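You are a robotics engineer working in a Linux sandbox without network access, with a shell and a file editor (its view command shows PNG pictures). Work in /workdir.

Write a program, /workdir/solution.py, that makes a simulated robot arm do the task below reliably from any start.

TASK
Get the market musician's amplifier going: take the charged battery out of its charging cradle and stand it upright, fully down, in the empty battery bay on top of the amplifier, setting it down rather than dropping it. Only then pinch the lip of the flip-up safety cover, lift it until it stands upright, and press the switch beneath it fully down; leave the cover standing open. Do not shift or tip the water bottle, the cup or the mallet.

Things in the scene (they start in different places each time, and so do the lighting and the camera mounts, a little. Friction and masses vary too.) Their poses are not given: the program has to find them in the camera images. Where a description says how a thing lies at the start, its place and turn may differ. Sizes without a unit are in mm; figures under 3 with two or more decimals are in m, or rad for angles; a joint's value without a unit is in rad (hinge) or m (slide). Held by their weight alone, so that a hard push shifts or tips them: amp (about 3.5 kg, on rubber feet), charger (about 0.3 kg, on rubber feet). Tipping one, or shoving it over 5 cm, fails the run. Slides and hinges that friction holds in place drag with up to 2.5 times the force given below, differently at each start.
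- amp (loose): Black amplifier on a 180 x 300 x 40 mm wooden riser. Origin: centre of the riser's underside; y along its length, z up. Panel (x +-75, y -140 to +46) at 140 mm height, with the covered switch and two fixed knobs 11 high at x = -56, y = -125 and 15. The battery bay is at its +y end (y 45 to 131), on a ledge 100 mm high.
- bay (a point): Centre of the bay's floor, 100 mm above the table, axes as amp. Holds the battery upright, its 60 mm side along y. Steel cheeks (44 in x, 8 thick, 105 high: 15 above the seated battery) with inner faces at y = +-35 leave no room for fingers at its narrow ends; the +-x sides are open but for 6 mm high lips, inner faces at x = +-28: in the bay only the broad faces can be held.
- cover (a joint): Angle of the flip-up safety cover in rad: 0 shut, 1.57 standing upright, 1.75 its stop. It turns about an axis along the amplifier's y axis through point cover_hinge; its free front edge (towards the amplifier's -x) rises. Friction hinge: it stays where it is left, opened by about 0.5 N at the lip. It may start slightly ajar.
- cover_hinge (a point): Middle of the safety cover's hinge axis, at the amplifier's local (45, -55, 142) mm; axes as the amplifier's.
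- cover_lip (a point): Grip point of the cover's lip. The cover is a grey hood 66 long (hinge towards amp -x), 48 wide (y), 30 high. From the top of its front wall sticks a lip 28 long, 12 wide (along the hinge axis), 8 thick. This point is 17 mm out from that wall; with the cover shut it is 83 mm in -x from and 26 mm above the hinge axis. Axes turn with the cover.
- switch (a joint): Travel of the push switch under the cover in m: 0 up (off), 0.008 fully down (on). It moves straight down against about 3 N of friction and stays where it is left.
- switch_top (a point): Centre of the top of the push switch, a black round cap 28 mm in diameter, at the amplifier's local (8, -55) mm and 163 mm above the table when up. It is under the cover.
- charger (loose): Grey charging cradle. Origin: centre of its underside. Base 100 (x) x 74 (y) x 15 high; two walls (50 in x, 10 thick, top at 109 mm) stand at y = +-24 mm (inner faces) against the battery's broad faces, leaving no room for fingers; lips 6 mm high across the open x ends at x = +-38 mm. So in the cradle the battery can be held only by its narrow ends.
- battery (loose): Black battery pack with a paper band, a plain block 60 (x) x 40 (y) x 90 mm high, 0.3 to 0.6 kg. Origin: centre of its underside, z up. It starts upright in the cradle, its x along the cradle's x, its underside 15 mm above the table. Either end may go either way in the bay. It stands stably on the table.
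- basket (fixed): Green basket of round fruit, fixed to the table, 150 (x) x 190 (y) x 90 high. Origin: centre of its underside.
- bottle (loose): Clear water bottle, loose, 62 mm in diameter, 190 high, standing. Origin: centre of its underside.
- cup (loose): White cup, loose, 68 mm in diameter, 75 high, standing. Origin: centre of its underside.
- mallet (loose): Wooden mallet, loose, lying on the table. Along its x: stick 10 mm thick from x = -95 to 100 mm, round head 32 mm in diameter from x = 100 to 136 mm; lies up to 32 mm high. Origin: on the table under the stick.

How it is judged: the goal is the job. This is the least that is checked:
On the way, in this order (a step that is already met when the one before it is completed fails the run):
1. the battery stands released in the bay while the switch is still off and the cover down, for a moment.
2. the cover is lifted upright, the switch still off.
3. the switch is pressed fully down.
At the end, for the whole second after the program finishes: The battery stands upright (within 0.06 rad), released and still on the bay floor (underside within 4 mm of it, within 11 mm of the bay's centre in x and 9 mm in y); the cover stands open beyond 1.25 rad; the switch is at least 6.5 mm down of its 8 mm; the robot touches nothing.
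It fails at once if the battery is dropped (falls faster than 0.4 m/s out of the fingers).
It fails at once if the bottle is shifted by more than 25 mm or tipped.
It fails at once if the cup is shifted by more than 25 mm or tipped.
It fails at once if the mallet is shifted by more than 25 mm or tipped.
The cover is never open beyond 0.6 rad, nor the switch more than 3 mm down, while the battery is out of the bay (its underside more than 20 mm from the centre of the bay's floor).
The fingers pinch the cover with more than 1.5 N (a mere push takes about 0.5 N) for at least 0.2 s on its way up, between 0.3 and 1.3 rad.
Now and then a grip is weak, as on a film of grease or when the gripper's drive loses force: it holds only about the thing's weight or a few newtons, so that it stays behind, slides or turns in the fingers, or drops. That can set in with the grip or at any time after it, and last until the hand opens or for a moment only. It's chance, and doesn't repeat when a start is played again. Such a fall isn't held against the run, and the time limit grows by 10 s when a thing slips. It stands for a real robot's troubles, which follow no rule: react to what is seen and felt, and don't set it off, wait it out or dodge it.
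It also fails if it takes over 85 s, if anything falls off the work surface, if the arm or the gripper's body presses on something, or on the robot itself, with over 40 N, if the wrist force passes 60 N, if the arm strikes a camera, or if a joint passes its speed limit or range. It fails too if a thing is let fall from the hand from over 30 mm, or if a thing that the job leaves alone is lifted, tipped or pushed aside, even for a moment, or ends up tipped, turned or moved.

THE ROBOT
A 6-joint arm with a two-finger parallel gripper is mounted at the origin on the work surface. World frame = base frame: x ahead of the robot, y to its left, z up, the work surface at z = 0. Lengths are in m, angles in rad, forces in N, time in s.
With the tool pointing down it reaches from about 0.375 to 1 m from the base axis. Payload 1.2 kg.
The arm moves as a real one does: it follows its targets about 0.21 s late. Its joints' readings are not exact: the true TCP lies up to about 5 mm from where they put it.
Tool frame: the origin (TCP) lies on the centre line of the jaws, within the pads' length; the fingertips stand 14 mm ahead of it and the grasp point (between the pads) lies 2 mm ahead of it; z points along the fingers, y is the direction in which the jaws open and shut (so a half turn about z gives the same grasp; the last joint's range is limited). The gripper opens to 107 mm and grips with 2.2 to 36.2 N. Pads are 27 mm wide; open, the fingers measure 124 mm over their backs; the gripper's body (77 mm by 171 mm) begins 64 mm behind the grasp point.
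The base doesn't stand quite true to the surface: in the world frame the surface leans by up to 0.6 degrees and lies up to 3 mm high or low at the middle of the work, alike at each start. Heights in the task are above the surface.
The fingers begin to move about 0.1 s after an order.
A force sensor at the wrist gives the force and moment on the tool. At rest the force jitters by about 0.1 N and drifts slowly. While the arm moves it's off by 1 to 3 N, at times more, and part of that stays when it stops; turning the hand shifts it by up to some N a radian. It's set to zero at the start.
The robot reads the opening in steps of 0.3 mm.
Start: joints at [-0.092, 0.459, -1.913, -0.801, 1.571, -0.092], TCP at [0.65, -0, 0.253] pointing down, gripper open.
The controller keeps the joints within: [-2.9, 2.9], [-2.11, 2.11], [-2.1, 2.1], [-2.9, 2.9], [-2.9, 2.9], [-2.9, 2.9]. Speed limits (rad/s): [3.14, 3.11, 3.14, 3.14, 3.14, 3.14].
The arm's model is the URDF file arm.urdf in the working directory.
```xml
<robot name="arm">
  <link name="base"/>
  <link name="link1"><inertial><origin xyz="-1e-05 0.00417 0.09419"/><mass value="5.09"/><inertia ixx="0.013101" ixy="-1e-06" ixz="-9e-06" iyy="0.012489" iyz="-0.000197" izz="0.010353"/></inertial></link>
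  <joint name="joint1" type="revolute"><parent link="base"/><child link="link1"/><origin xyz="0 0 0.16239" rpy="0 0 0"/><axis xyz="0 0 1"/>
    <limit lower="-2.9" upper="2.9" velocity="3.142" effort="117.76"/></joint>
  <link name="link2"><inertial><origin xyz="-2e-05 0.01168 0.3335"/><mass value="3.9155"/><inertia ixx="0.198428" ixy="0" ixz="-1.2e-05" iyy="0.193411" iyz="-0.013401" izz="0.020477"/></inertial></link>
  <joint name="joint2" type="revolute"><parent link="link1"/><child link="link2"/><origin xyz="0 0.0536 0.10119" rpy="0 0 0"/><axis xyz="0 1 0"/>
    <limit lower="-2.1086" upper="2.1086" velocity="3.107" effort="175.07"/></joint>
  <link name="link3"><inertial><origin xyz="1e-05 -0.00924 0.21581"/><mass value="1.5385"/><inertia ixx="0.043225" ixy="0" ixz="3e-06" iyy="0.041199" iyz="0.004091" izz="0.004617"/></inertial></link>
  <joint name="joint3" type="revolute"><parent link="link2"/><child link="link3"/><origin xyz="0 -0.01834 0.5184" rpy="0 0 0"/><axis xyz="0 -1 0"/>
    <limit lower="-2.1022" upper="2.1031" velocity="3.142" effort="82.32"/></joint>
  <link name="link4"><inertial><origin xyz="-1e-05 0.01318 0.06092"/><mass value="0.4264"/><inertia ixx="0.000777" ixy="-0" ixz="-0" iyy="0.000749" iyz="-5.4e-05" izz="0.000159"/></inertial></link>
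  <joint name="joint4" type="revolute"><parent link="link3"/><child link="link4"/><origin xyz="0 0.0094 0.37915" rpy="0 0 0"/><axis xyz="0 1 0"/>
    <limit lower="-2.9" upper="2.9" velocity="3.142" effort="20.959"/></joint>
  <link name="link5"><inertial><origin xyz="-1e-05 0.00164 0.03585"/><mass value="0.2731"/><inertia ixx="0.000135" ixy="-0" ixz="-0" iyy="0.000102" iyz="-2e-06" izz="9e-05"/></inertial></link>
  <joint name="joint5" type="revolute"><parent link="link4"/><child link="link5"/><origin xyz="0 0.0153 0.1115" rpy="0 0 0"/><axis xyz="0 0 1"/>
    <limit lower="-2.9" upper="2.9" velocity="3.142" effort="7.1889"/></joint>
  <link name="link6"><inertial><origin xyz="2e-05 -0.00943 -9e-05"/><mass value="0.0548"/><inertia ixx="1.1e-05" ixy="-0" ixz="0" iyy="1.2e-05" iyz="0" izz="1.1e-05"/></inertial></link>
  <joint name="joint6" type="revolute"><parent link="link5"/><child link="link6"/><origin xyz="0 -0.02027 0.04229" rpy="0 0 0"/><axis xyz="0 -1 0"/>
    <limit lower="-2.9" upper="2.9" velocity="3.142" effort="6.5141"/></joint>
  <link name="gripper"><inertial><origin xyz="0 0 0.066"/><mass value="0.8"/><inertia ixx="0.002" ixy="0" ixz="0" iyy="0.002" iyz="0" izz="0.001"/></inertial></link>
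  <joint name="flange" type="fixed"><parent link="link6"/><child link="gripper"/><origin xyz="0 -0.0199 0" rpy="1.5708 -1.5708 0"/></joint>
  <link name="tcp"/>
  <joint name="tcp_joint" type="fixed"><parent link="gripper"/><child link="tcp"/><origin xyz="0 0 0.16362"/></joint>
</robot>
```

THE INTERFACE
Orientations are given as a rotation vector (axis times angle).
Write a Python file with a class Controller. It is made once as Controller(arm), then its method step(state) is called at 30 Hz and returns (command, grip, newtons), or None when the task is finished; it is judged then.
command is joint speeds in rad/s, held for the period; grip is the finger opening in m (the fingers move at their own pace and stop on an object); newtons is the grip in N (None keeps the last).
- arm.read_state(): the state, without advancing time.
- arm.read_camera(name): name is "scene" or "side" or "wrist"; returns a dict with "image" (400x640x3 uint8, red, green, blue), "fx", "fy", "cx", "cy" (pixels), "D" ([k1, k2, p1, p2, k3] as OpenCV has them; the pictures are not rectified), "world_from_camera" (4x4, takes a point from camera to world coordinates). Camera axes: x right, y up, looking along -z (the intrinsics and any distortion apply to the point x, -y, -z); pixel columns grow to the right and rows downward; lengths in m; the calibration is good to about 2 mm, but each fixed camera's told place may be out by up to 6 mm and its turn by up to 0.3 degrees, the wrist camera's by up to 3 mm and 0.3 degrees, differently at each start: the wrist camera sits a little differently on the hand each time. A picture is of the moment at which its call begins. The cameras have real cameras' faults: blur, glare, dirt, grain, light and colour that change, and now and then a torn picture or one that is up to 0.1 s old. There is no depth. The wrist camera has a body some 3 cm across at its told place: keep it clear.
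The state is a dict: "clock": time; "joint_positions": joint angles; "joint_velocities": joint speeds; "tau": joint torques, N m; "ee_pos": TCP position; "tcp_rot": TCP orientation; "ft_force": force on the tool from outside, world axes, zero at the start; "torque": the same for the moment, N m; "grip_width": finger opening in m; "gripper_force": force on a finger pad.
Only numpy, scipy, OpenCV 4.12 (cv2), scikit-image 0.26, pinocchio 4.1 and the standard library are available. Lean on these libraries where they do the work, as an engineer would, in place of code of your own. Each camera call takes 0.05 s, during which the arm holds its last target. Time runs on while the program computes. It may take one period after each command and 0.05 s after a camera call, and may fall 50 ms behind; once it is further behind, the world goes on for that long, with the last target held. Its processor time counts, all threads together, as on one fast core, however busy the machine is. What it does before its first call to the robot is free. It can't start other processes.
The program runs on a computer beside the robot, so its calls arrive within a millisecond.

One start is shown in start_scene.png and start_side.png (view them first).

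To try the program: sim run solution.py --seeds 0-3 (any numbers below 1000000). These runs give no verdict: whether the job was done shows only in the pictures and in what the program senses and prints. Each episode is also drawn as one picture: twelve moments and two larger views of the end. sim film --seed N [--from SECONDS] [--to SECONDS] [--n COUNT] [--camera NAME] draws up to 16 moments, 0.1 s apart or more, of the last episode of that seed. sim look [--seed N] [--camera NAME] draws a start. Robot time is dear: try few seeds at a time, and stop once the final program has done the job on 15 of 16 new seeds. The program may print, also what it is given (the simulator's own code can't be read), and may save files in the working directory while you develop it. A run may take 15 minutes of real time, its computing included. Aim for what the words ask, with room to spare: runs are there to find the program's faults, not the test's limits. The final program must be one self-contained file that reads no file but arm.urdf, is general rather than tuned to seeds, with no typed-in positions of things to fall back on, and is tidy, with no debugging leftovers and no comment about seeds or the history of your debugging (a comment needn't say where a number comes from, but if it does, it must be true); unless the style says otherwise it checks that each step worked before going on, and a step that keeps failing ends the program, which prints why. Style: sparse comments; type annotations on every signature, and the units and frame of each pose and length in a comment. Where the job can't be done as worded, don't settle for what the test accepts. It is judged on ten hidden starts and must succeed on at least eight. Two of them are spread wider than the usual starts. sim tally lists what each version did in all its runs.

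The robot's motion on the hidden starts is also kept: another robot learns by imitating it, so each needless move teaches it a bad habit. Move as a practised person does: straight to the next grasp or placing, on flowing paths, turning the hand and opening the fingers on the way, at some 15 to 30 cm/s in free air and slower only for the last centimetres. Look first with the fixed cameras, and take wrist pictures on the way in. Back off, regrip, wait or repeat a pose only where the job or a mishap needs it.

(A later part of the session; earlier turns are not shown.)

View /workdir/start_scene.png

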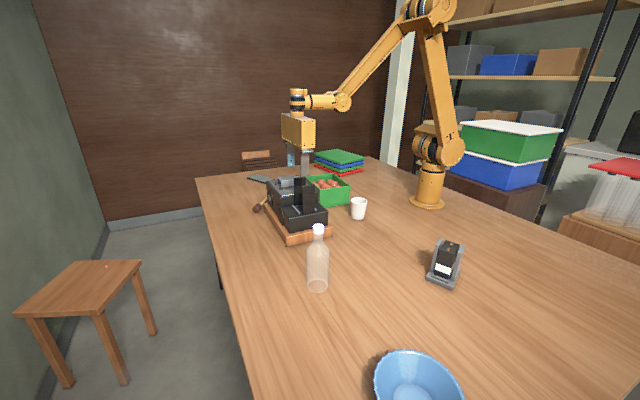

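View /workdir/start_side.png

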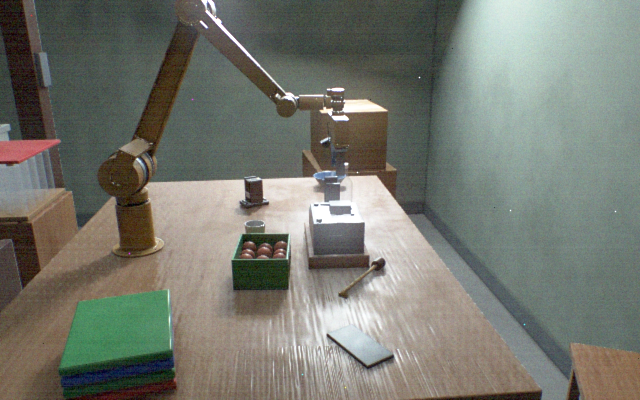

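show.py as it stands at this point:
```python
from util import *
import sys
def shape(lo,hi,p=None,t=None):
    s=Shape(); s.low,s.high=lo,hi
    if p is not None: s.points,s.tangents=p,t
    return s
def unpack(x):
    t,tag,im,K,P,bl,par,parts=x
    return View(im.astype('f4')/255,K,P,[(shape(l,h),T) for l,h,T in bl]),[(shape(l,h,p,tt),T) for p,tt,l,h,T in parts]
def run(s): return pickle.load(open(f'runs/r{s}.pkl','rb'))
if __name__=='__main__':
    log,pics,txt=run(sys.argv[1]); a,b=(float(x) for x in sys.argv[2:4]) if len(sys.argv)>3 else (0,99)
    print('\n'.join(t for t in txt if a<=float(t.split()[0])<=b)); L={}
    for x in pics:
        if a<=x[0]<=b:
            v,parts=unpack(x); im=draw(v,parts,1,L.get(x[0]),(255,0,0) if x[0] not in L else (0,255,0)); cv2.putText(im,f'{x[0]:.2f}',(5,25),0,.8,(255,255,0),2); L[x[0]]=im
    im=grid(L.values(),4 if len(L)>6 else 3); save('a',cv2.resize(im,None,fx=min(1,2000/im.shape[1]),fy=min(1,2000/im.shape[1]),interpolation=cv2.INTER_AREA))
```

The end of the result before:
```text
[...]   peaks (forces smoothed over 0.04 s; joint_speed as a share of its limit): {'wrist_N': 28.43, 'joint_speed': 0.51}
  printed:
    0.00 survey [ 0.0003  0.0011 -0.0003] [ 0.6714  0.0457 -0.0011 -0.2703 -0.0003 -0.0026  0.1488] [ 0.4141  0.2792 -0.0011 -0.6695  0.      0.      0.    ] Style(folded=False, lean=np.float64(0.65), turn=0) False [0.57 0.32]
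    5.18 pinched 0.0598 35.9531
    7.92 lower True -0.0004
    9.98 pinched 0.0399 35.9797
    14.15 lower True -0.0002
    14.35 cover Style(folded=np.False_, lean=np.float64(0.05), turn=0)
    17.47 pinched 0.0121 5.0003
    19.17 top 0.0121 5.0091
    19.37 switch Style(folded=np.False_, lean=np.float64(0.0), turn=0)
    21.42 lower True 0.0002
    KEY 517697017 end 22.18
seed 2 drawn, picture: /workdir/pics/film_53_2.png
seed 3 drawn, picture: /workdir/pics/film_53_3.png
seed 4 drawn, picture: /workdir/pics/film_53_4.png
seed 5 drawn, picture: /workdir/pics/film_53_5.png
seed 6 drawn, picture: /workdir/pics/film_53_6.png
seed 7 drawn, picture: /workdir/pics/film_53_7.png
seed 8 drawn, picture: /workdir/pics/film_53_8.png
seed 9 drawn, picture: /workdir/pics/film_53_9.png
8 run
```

```bash
cd /workdir; cat > summ.py <<'E'
from show import *
for s in sys.argv[1:]:
    log,pics,txt=run(s); print('== ',s)
    for tag in ('cradle','held','battery','amp'):
        P=[(x[0],x[6],float(t.split('sup ')[1].split()[0])) for x,t in zip(pics,[t for t in txt if ' sup ' in t]) if x[1]==tag]
        print(tag,' '.join(f'{p[2]:.2f}' for p in P))
        if tag=='held': print('   ',' '.join('(%.0f %.0f %.2f)'%(p[1][0]*1e3,p[1][2]*1e3,p[1][3]) for p in P))
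        if tag=='amp': A=np.array([p[1] for p in P]); print('   ',' '.join('(%.0f %.0f %.0f %.2f)'%(*(1e3*(a-np.median(A,0))[:3]),a[6]) for a in A))
E
python summ.py 2 3 4 5 6 7 8 9; python show.py 2 >/dev/null; sim tally | tail -3; sim film --seed 6 --from 3 --to 11 --n 12
```

View /workdir/pics/a.png

```text
==  2
cradle 0.24 0.28 0.38 0.35 0.36
held 0.32 0.30 0.37 0.39 0.39 0.39 0.43 0.39 0.36 0.32 0.33
    (-1 1 -0.06) (-0 1 0.02) (-2 -2 -0.00) (-2 -3 -0.00) (-2 -3 0.00) (-2 -3 -0.00) (-2 -3 0.00) (-2 -3 0.00) (-2 -3 0.00) (-1 -3 0.00) (-1 -3 0.00)
battery 0.28 0.29
amp 0.32 0.25 0.46 0.33 0.29 0.33 0.33 0.33 0.29 0.29
    (0 0 -0 0.09) (-1 3 -1 0.09) (-1 1 -0 0.09) (-1 -0 0 0.09) (-1 -1 -1 0.07) (0 -0 -0 0.08) (0 -0 0 0.07) (0 -0 0 0.07) (-0 0 0 1.54) (0 0 0 1.52)
==  3
cradle 0.00 0.27 0.32 0.39 0.39
held 0.32 0.37 0.36 0.32 0.37 0.37 0.33 0.34 0.32
    (-1 -1 -0.00) (-1 -1 -0.00) (-0 1 0.01) (-0 0 0.01) (-0 -0 0.01) (-0 0 0.01) (-0 1 0.01) (-1 1 0.01) (-1 2 0.01)
battery 0.27 0.24
amp 0.33 0.30 0.44 0.21 0.32 0.35 0.36 0.27 0.30
    (-2 0 -1 0.18) (0 3 -2 0.14) (-0 1 -1 0.14) (-0 -1 0 0.15) (0 0 1 0.14) (0 -0 0 0.14) (0 0 0 0.14) (-0 -0 -0 1.63) (0 -0 0 1.63)
==  4
cradle 0.21 0.28 0.35 0.36
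held 0.38 0.38 0.31 0.25 0.31 0.34 0.32 0.38 0.34 0.34
    (1 -1 0.01) (1 -1 0.01) (-0 2 -0.00) (-0 2 0.00) (0 2 0.01) (1 2 0.01) (1 1 0.01) (0 2 0.01) (0 2 0.01) (0 3 0.01)
battery 0.27 0.30
amp 0.37 0.33 0.44 0.29 0.35 0.36 0.34 0.34 0.29 0.31
    (-1 -1 0 0.07) (1 1 -1 0.11) (0 0 -1 0.11) (0 -0 0 0.10) (-0 0 -0 0.10) (-0 -0 -0 0.09) (0 -0 -0 0.09) (0 -0 0 0.09) (-0 0 0 1.54) (-0 0 2 1.52)
==  5
cradle 0.22 0.31 0.35 0.35
held 0.42 0.40 0.41 0.36 0.39 0.37 0.31 0.37 0.38
    (0 -1 0.01) (1 -2 0.02) (0 -2 0.02) (-1 -3 -0.00) (-1 -4 -0.00) (-1 -3 -0.00) (-2 -6 -0.01) (-1 -3 0.00) (-1 -3 -0.00)
battery 0.27 0.36
amp 0.39 0.36 0.46 0.17 0.32 0.34 0.34 0.35 0.33 0.32 0.37
    (-1 1 -2 0.20) (-0 -1 -1 0.20) (-1 -0 -1 0.20) (2 -3 -4 0.22) (-1 0 -0 0.03) (-0 0 0 0.02) (0 -0 0 0.03) (0 0 0 0.03) (0 -0 0 0.02) (0 1 0 1.56) (0 0 0 1.55)
==  6
cradle 0.24 0.35 0.33 0.27
held 0.29 0.32 0.31 0.32 0.41 0.38 0.36 0.32 0.32
    (-0 1 0.03) (-0 1 0.03) (-0 1 0.03) (-1 1 0.01) (-0 1 0.01) (-1 1 0.01) (-1 1 0.00) (-1 1 0.00) (-1 1 0.01)
battery 0.22 0.31
amp 0.30 0.26 0.41 0.29 0.35 0.37 0.37 0.36 0.29 0.31
    (-1 -0 -0 0.17) (-1 -0 -2 0.17) (0 0 -1 0.17) (-0 -0 0 0.15) (-0 -0 -0 0.15) (1 0 -0 0.14) (1 0 0 0.14) (1 -0 0 0.13) (-0 0 0 1.56) (0 0 0 1.53)
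==  7
cradle 0.23 0.32 0.39 0.39 0.37
held 0.42 0.45 0.38 0.41 0.42 0.35 0.30 0.34 0.36 0.35 0.38
    (1 -0 -0.00) (1 -1 0.00) (0 -0 0.01) (0 -0 0.01) (0 -0 0.01) (0 0 0.01) (0 -0 0.01) (0 -0 0.01) (0 1 0.01) (-0 1 0.01) (-0 1 0.01)
battery 0.29 0.28
amp 0.39 0.43 0.43 0.31 0.36 0.37 0.34 0.34 0.29 0.33
    (-0 -0 0 0.12) (1 1 -0 0.12) (1 1 -0 0.12) (0 0 0 0.16) (-0 -0 -0 0.15) (-0 -0 -0 0.15) (-0 -0 -0 0.15) (0 -0 0 0.15) (0 0 0 1.53) (-0 0 0 1.52)
==  8
cradle 0.18 0.32 0.35 0.33
held 0.31 0.33 0.33 0.32 0.33 0.32 0.37 0.33
    (-1 -1 0.00) (-1 -0 0.00) (0 -0 0.01) (0 -1 0.01) (0 -1 0.01) (0 -1 0.01) (0 0 0.01) (-0 0 0.01)
battery 0.26 0.36
amp 0.32 0.39 0.42 0.22 0.30 0.38 0.36 0.32 0.32
    (-2 5 -6 0.14) (-0 -0 -1 0.14) (-1 -0 -1 0.14) (1 0 2 0.09) (1 -3 -2 0.10) (0 0 0 0.10) (0 -0 0 0.09) (-0 1 0 1.60) (1 1 0 1.57)
==  9
cradle 0.28 0.41 0.41 0.40 0.37
held 0.33 0.37 0.35 0.38 0.42 0.39 0.37 0.37
    (0 2 0.02) (-0 1 0.01) (-1 -0 -0.01) (-1 -0 -0.01) (-1 -0 -0.01) (-1 0 -0.01) (-0 0 -0.00) (-0 0 -0.00)
battery 0.30 0.25
amp 0.40 0.40 0.47 0.34 0.37 0.39 0.38 0.37 0.31 0.30
    (0 0 0 0.15) (-1 -1 -0 0.15) (-1 -0 -0 0.15) (-0 -0 0 0.17) (-0 0 -0 0.16) (0 -0 -0 0.16) (0 -0 0 0.15) (0 0 0 0.15) (0 1 -0 1.55) (-0 1 0 1.52)
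version 4, dev.py: 2 runs, on seeds 1-2; peak wrist force 30 N, highest fall 0 mm, largest shift of a thing to be left alone 0 mm
version 5, dev.py: 8 runs, on seeds 2-9; peak wrist force 29 N, highest fall 0 mm, largest shift of a thing to be left alone 0 mm
The program as it stands hasn't run.
picture: /workdir/pics/part_0_6.png
```

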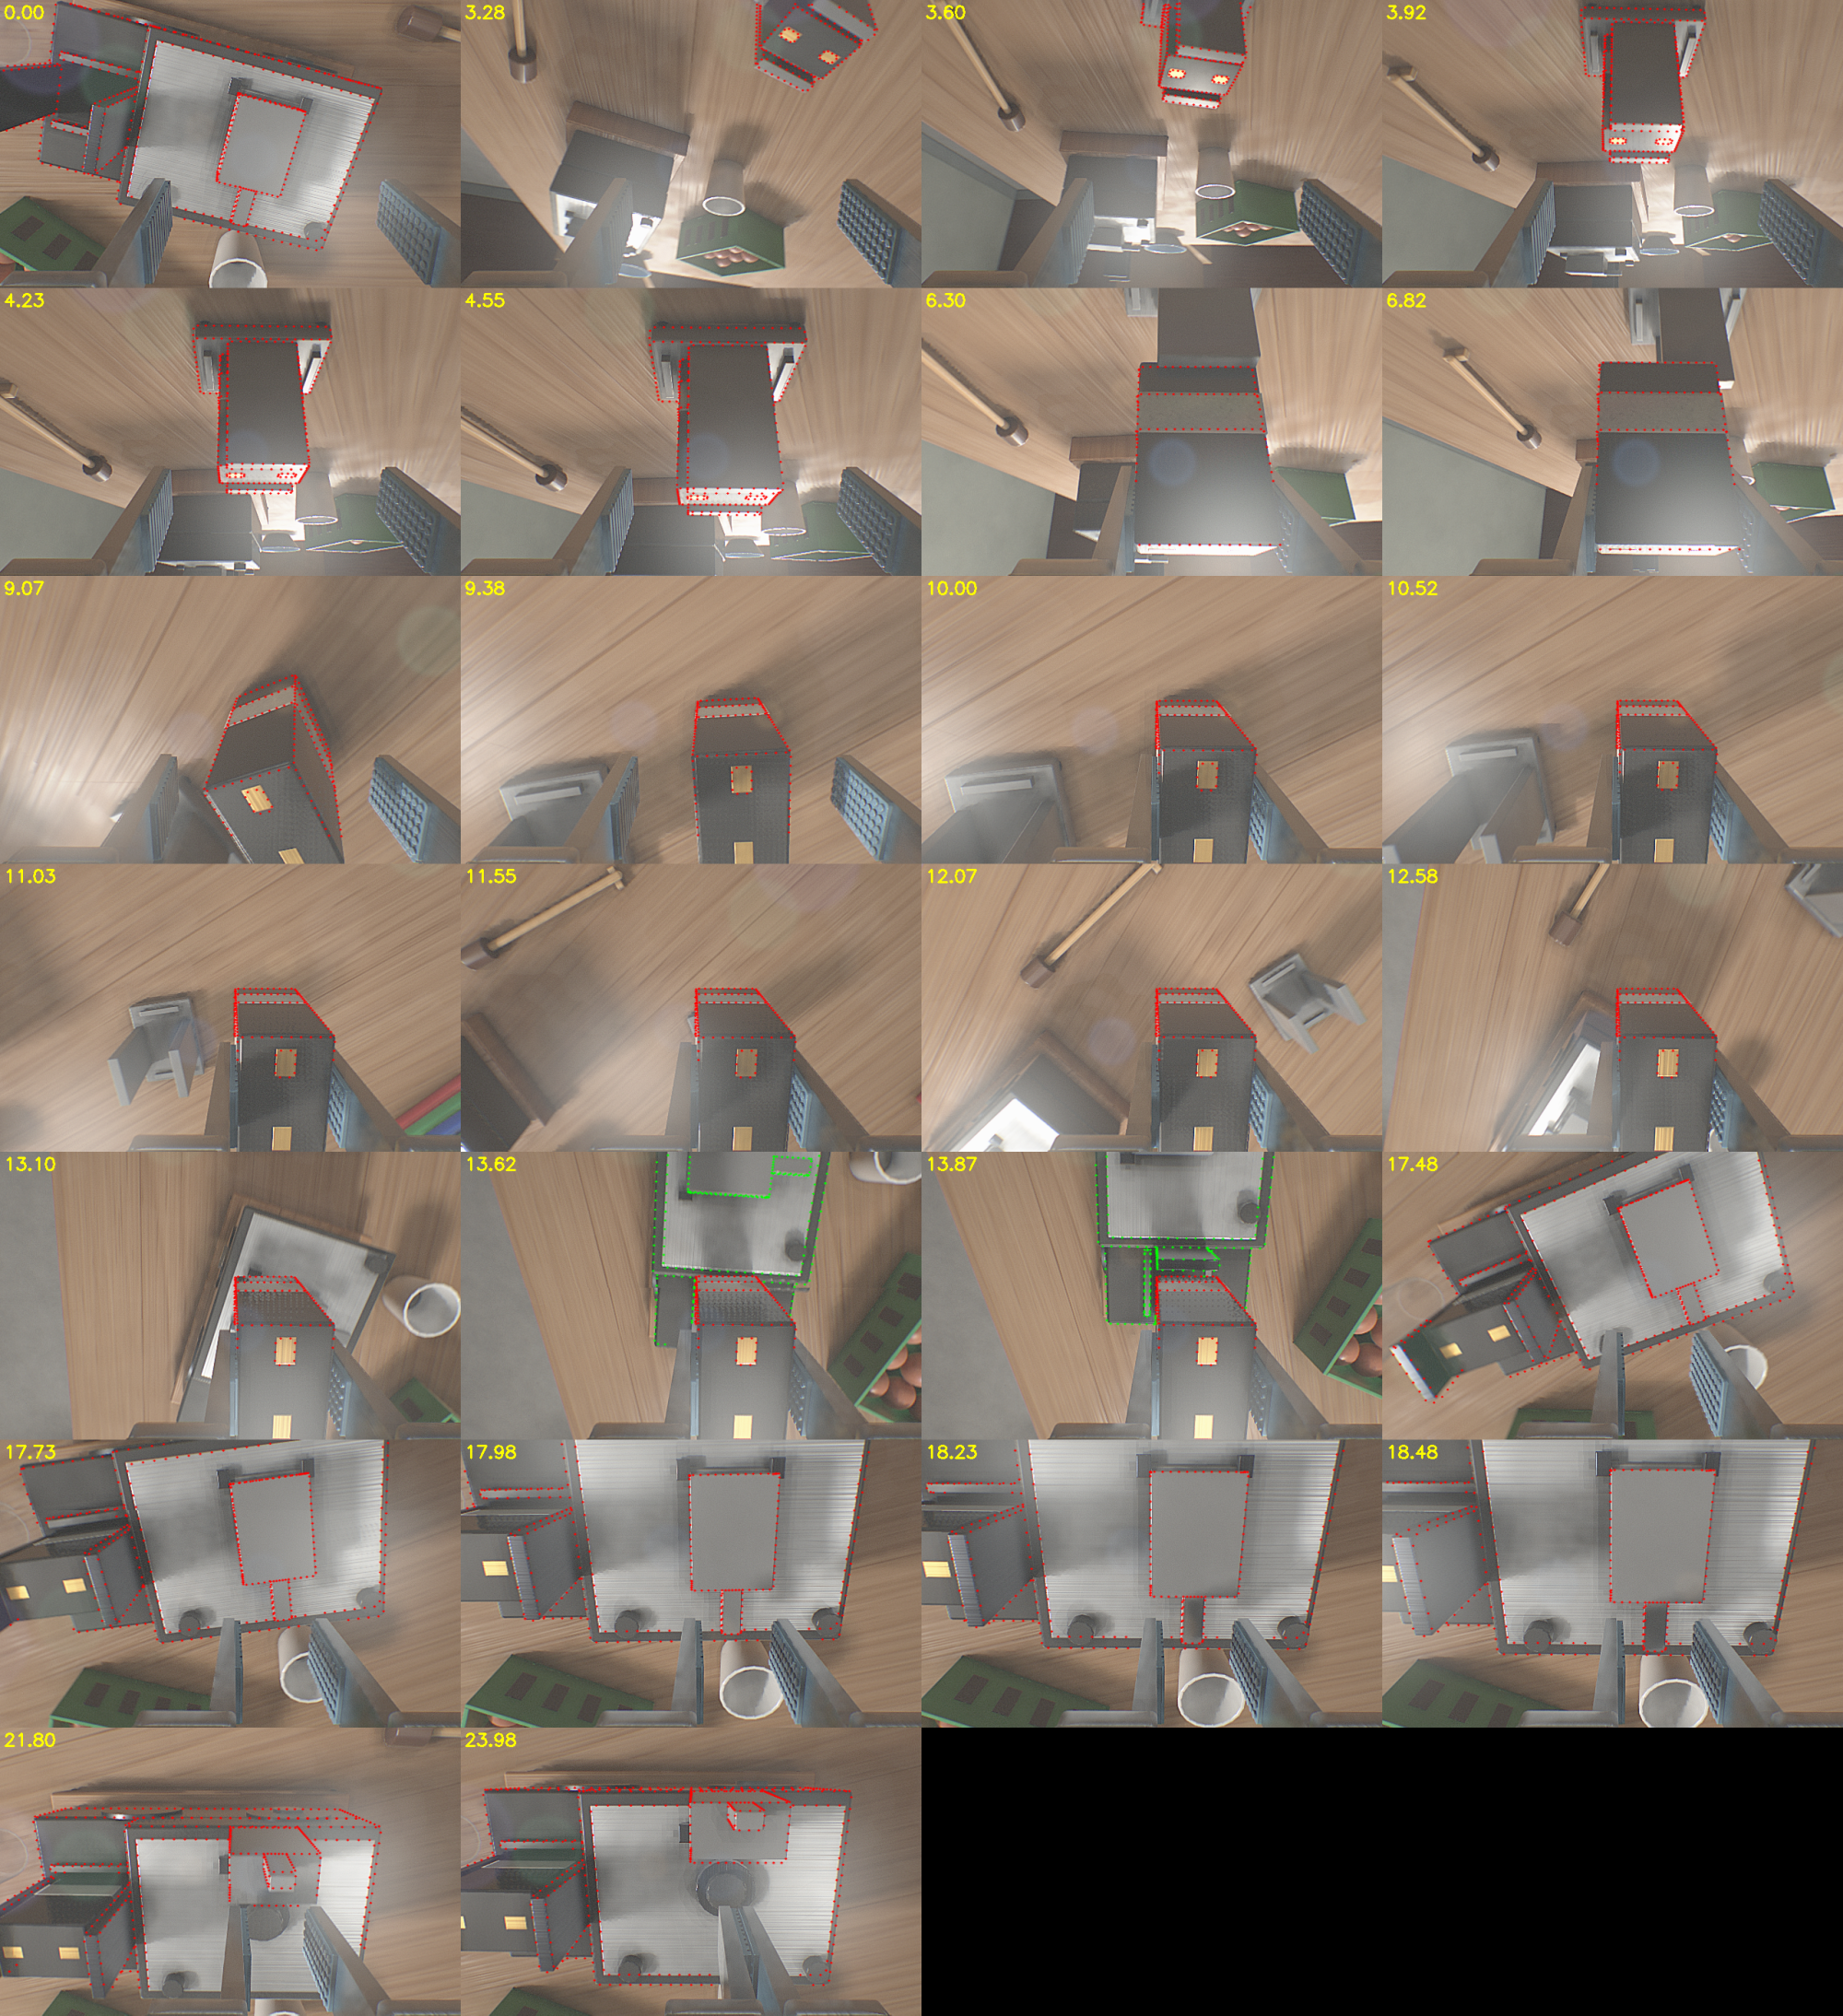

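```bash
cd /workdir; cat > t9.py <<'E'
from show import *
rng=np.random.default_rng(0)
for s in range(2,10):
    log,pics,txt=run(s); C=[x for x in pics if x[1]=='cradle']; true=C[-1][6]
    out=[]
    for x in C[1:4]:
        v,_=unpack(x); pr=(0.01, 0.01, 0.004, 0.1, 0.003, 0.0015, 0.03); w=[]
        for k in range(12):
            g=true.copy(); g[4:]=0; g[:2]+=rng.normal(0,.015,2); g[3]+=rng.choice([.5,1,1.57,0])
            f=fit([v],cradle_model,g,pr,(12,6,3))
            if np.linalg.norm(f.params[:2]-true[:2])>.004 or abs(f.params[3]-true[3])>.1: w.append(f.support)
        g=true.copy(); g[4:]=0; g[:2]+=rng.uniform(-.03,.03,2); g[3]+=1.2; g=search_near(v,cradle_model,g,.045,1.56); f=fit([v],cradle_model,g,pr,(12,6,3))
        out.append(f'wrong {max(w):.2f} wide {f.support:.2f} {np.linalg.norm(f.params[:2]-true[:2])*1e3:.0f}')
    print(s,out)
    out=[]
    for x in [x for x in pics if x[1]=='amp']:
        v,_=unpack(x); h=v.halved(); e=h.edge_field(.8); A=np.arange(0,1.76,.03)
        sc=np.array([edge_scores(h,e,amp_model(np.r_[x[6][:6],a])[1:],np.zeros((1,3)))[0] for a in A]); b=A[sc.argmax()]
        out.append(f'{x[6][6]:.2f}>{b:.2f}({sc.max():.1f}/{sc[abs(A-b)>.12].max():.1f})')
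    print('   ',*out)
E
python t9.py
```

View /workdir/pics/part_0_6.png

```text
2 ['wrong 0.28 wide 0.29 2', 'wrong 0.26 wide 0.37 1', 'wrong 0.28 wide 0.35 0']
    0.09>0.09(2.6/0.8) 0.09>0.09(1.4/1.0) 0.09>0.00(0.0/0.0) 0.09>0.09(3.1/1.2) 0.07>0.06(3.3/1.1) 0.08>0.06(3.6/0.8) 0.07>0.06(3.6/1.5) 0.07>0.06(3.5/1.2) 1.54>1.53(2.4/1.0) 1.52>1.53(1.8/0.7)
3 ['wrong 0.23 wide 0.24 1', 'wrong 0.22 wide 0.32 0', 'wrong 0.29 wide 0.39 1']
    0.18>0.18(0.8/0.1) 0.14>0.48(1.5/1.1) 0.14>0.00(0.0/0.0) 0.15>0.15(2.0/0.9) 0.14>0.15(2.1/0.6) 0.14>0.15(1.8/0.6) 0.14>0.15(1.8/1.0) 1.63>1.62(1.4/0.6) 1.63>0.90(0.7/0.6)
4 ['wrong 0.29 wide 0.28 1', 'wrong 0.20 wide 0.36 0', 'wrong 0.25 wide 0.36 0']
    0.07>0.06(1.2/0.3) 0.11>0.09(1.2/1.1) 0.11>0.00(0.0/0.0) 0.10>0.09(2.8/1.1) 0.10>0.09(3.1/1.4) 0.09>0.09(3.0/0.9) 0.09>0.09(3.4/1.2) 0.09>0.09(3.2/0.9) 1.54>1.53(2.2/1.2) 1.52>1.59(2.0/0.9)
5 ['wrong 0.31 wide 0.30 0', 'wrong 0.22 wide 0.35 0', 'wrong 0.25 wide 0.36 0']
    0.20>0.09(1.3/1.1) 0.20>0.00(0.0/0.0) 0.20>0.00(0.0/0.0) 0.22>1.26(0.4/0.2) 0.03>0.03(2.5/1.6) 0.02>0.03(2.4/0.3) 0.03>0.03(2.1/0.5) 0.03>0.03(2.1/0.4) 0.02>0.03(2.2/0.3) 1.56>1.56(1.2/0.7) 1.55>1.44(0.8/0.8)
6 ['wrong 0.24 wide 0.35 0', 'wrong 0.27 wide 0.33 0', 'wrong 0.30 wide 0.26 1']
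    0.17>1.44(0.4/0.2) 0.17>0.00(0.0/0.0) 0.17>0.00(0.0/0.0) 0.15>0.15(3.4/2.1) 0.15>0.15(4.0/2.3) 0.14>0.12(3.9/1.2) 0.14>0.12(4.6/1.4) 0.13>0.12(4.6/1.4) 1.56>1.53(2.7/1.0) 1.53>1.59(1.7/1.3)
7 ['wrong 0.28 wide 0.31 2', 'wrong 0.30 wide 0.25 7', 'wrong 0.23 wide 0.25 7']
    0.12>0.12(2.6/0.4) 0.12>0.00(0.0/0.0) 0.12>0.00(0.0/0.0) 0.16>0.15(2.8/1.4) 0.15>0.15(2.9/1.1) 0.15>0.15(3.1/1.1) 0.15>0.15(3.0/0.8) 0.15>0.15(3.4/0.9) 1.53>1.53(1.9/1.1) 1.52>1.59(1.6/1.1)
8 ['wrong 0.23 wide 0.32 1', 'wrong 0.25 wide 0.35 0', 'wrong 0.25 wide 0.33 0']
    0.14>1.68(0.3/0.3) 0.14>0.00(0.0/0.0) 0.14>0.00(0.0/0.0) 0.09>0.09(2.5/1.0) 0.10>0.12(1.8/1.0) 0.10>0.09(1.7/0.3) 0.09>0.09(1.5/0.4) 1.60>1.59(1.5/0.7) 1.57>1.29(0.8/0.8)
9 ['wrong 0.33 wide 0.42 0', 'wrong 0.30 wide 0.41 0', 'wrong 0.23 wide 0.39 0']
    0.15>0.15(2.4/0.6) 0.15>0.00(0.0/0.0) 0.15>0.00(0.0/0.0) 0.17>0.15(2.6/1.6) 0.16>0.15(2.9/1.5) 0.16>0.15(2.9/0.9) 0.15>0.15(2.8/1.3) 0.15>0.15(3.2/1.1) 1.55>1.53(2.7/1.7) 1.52>1.53(2.3/0.9)
```

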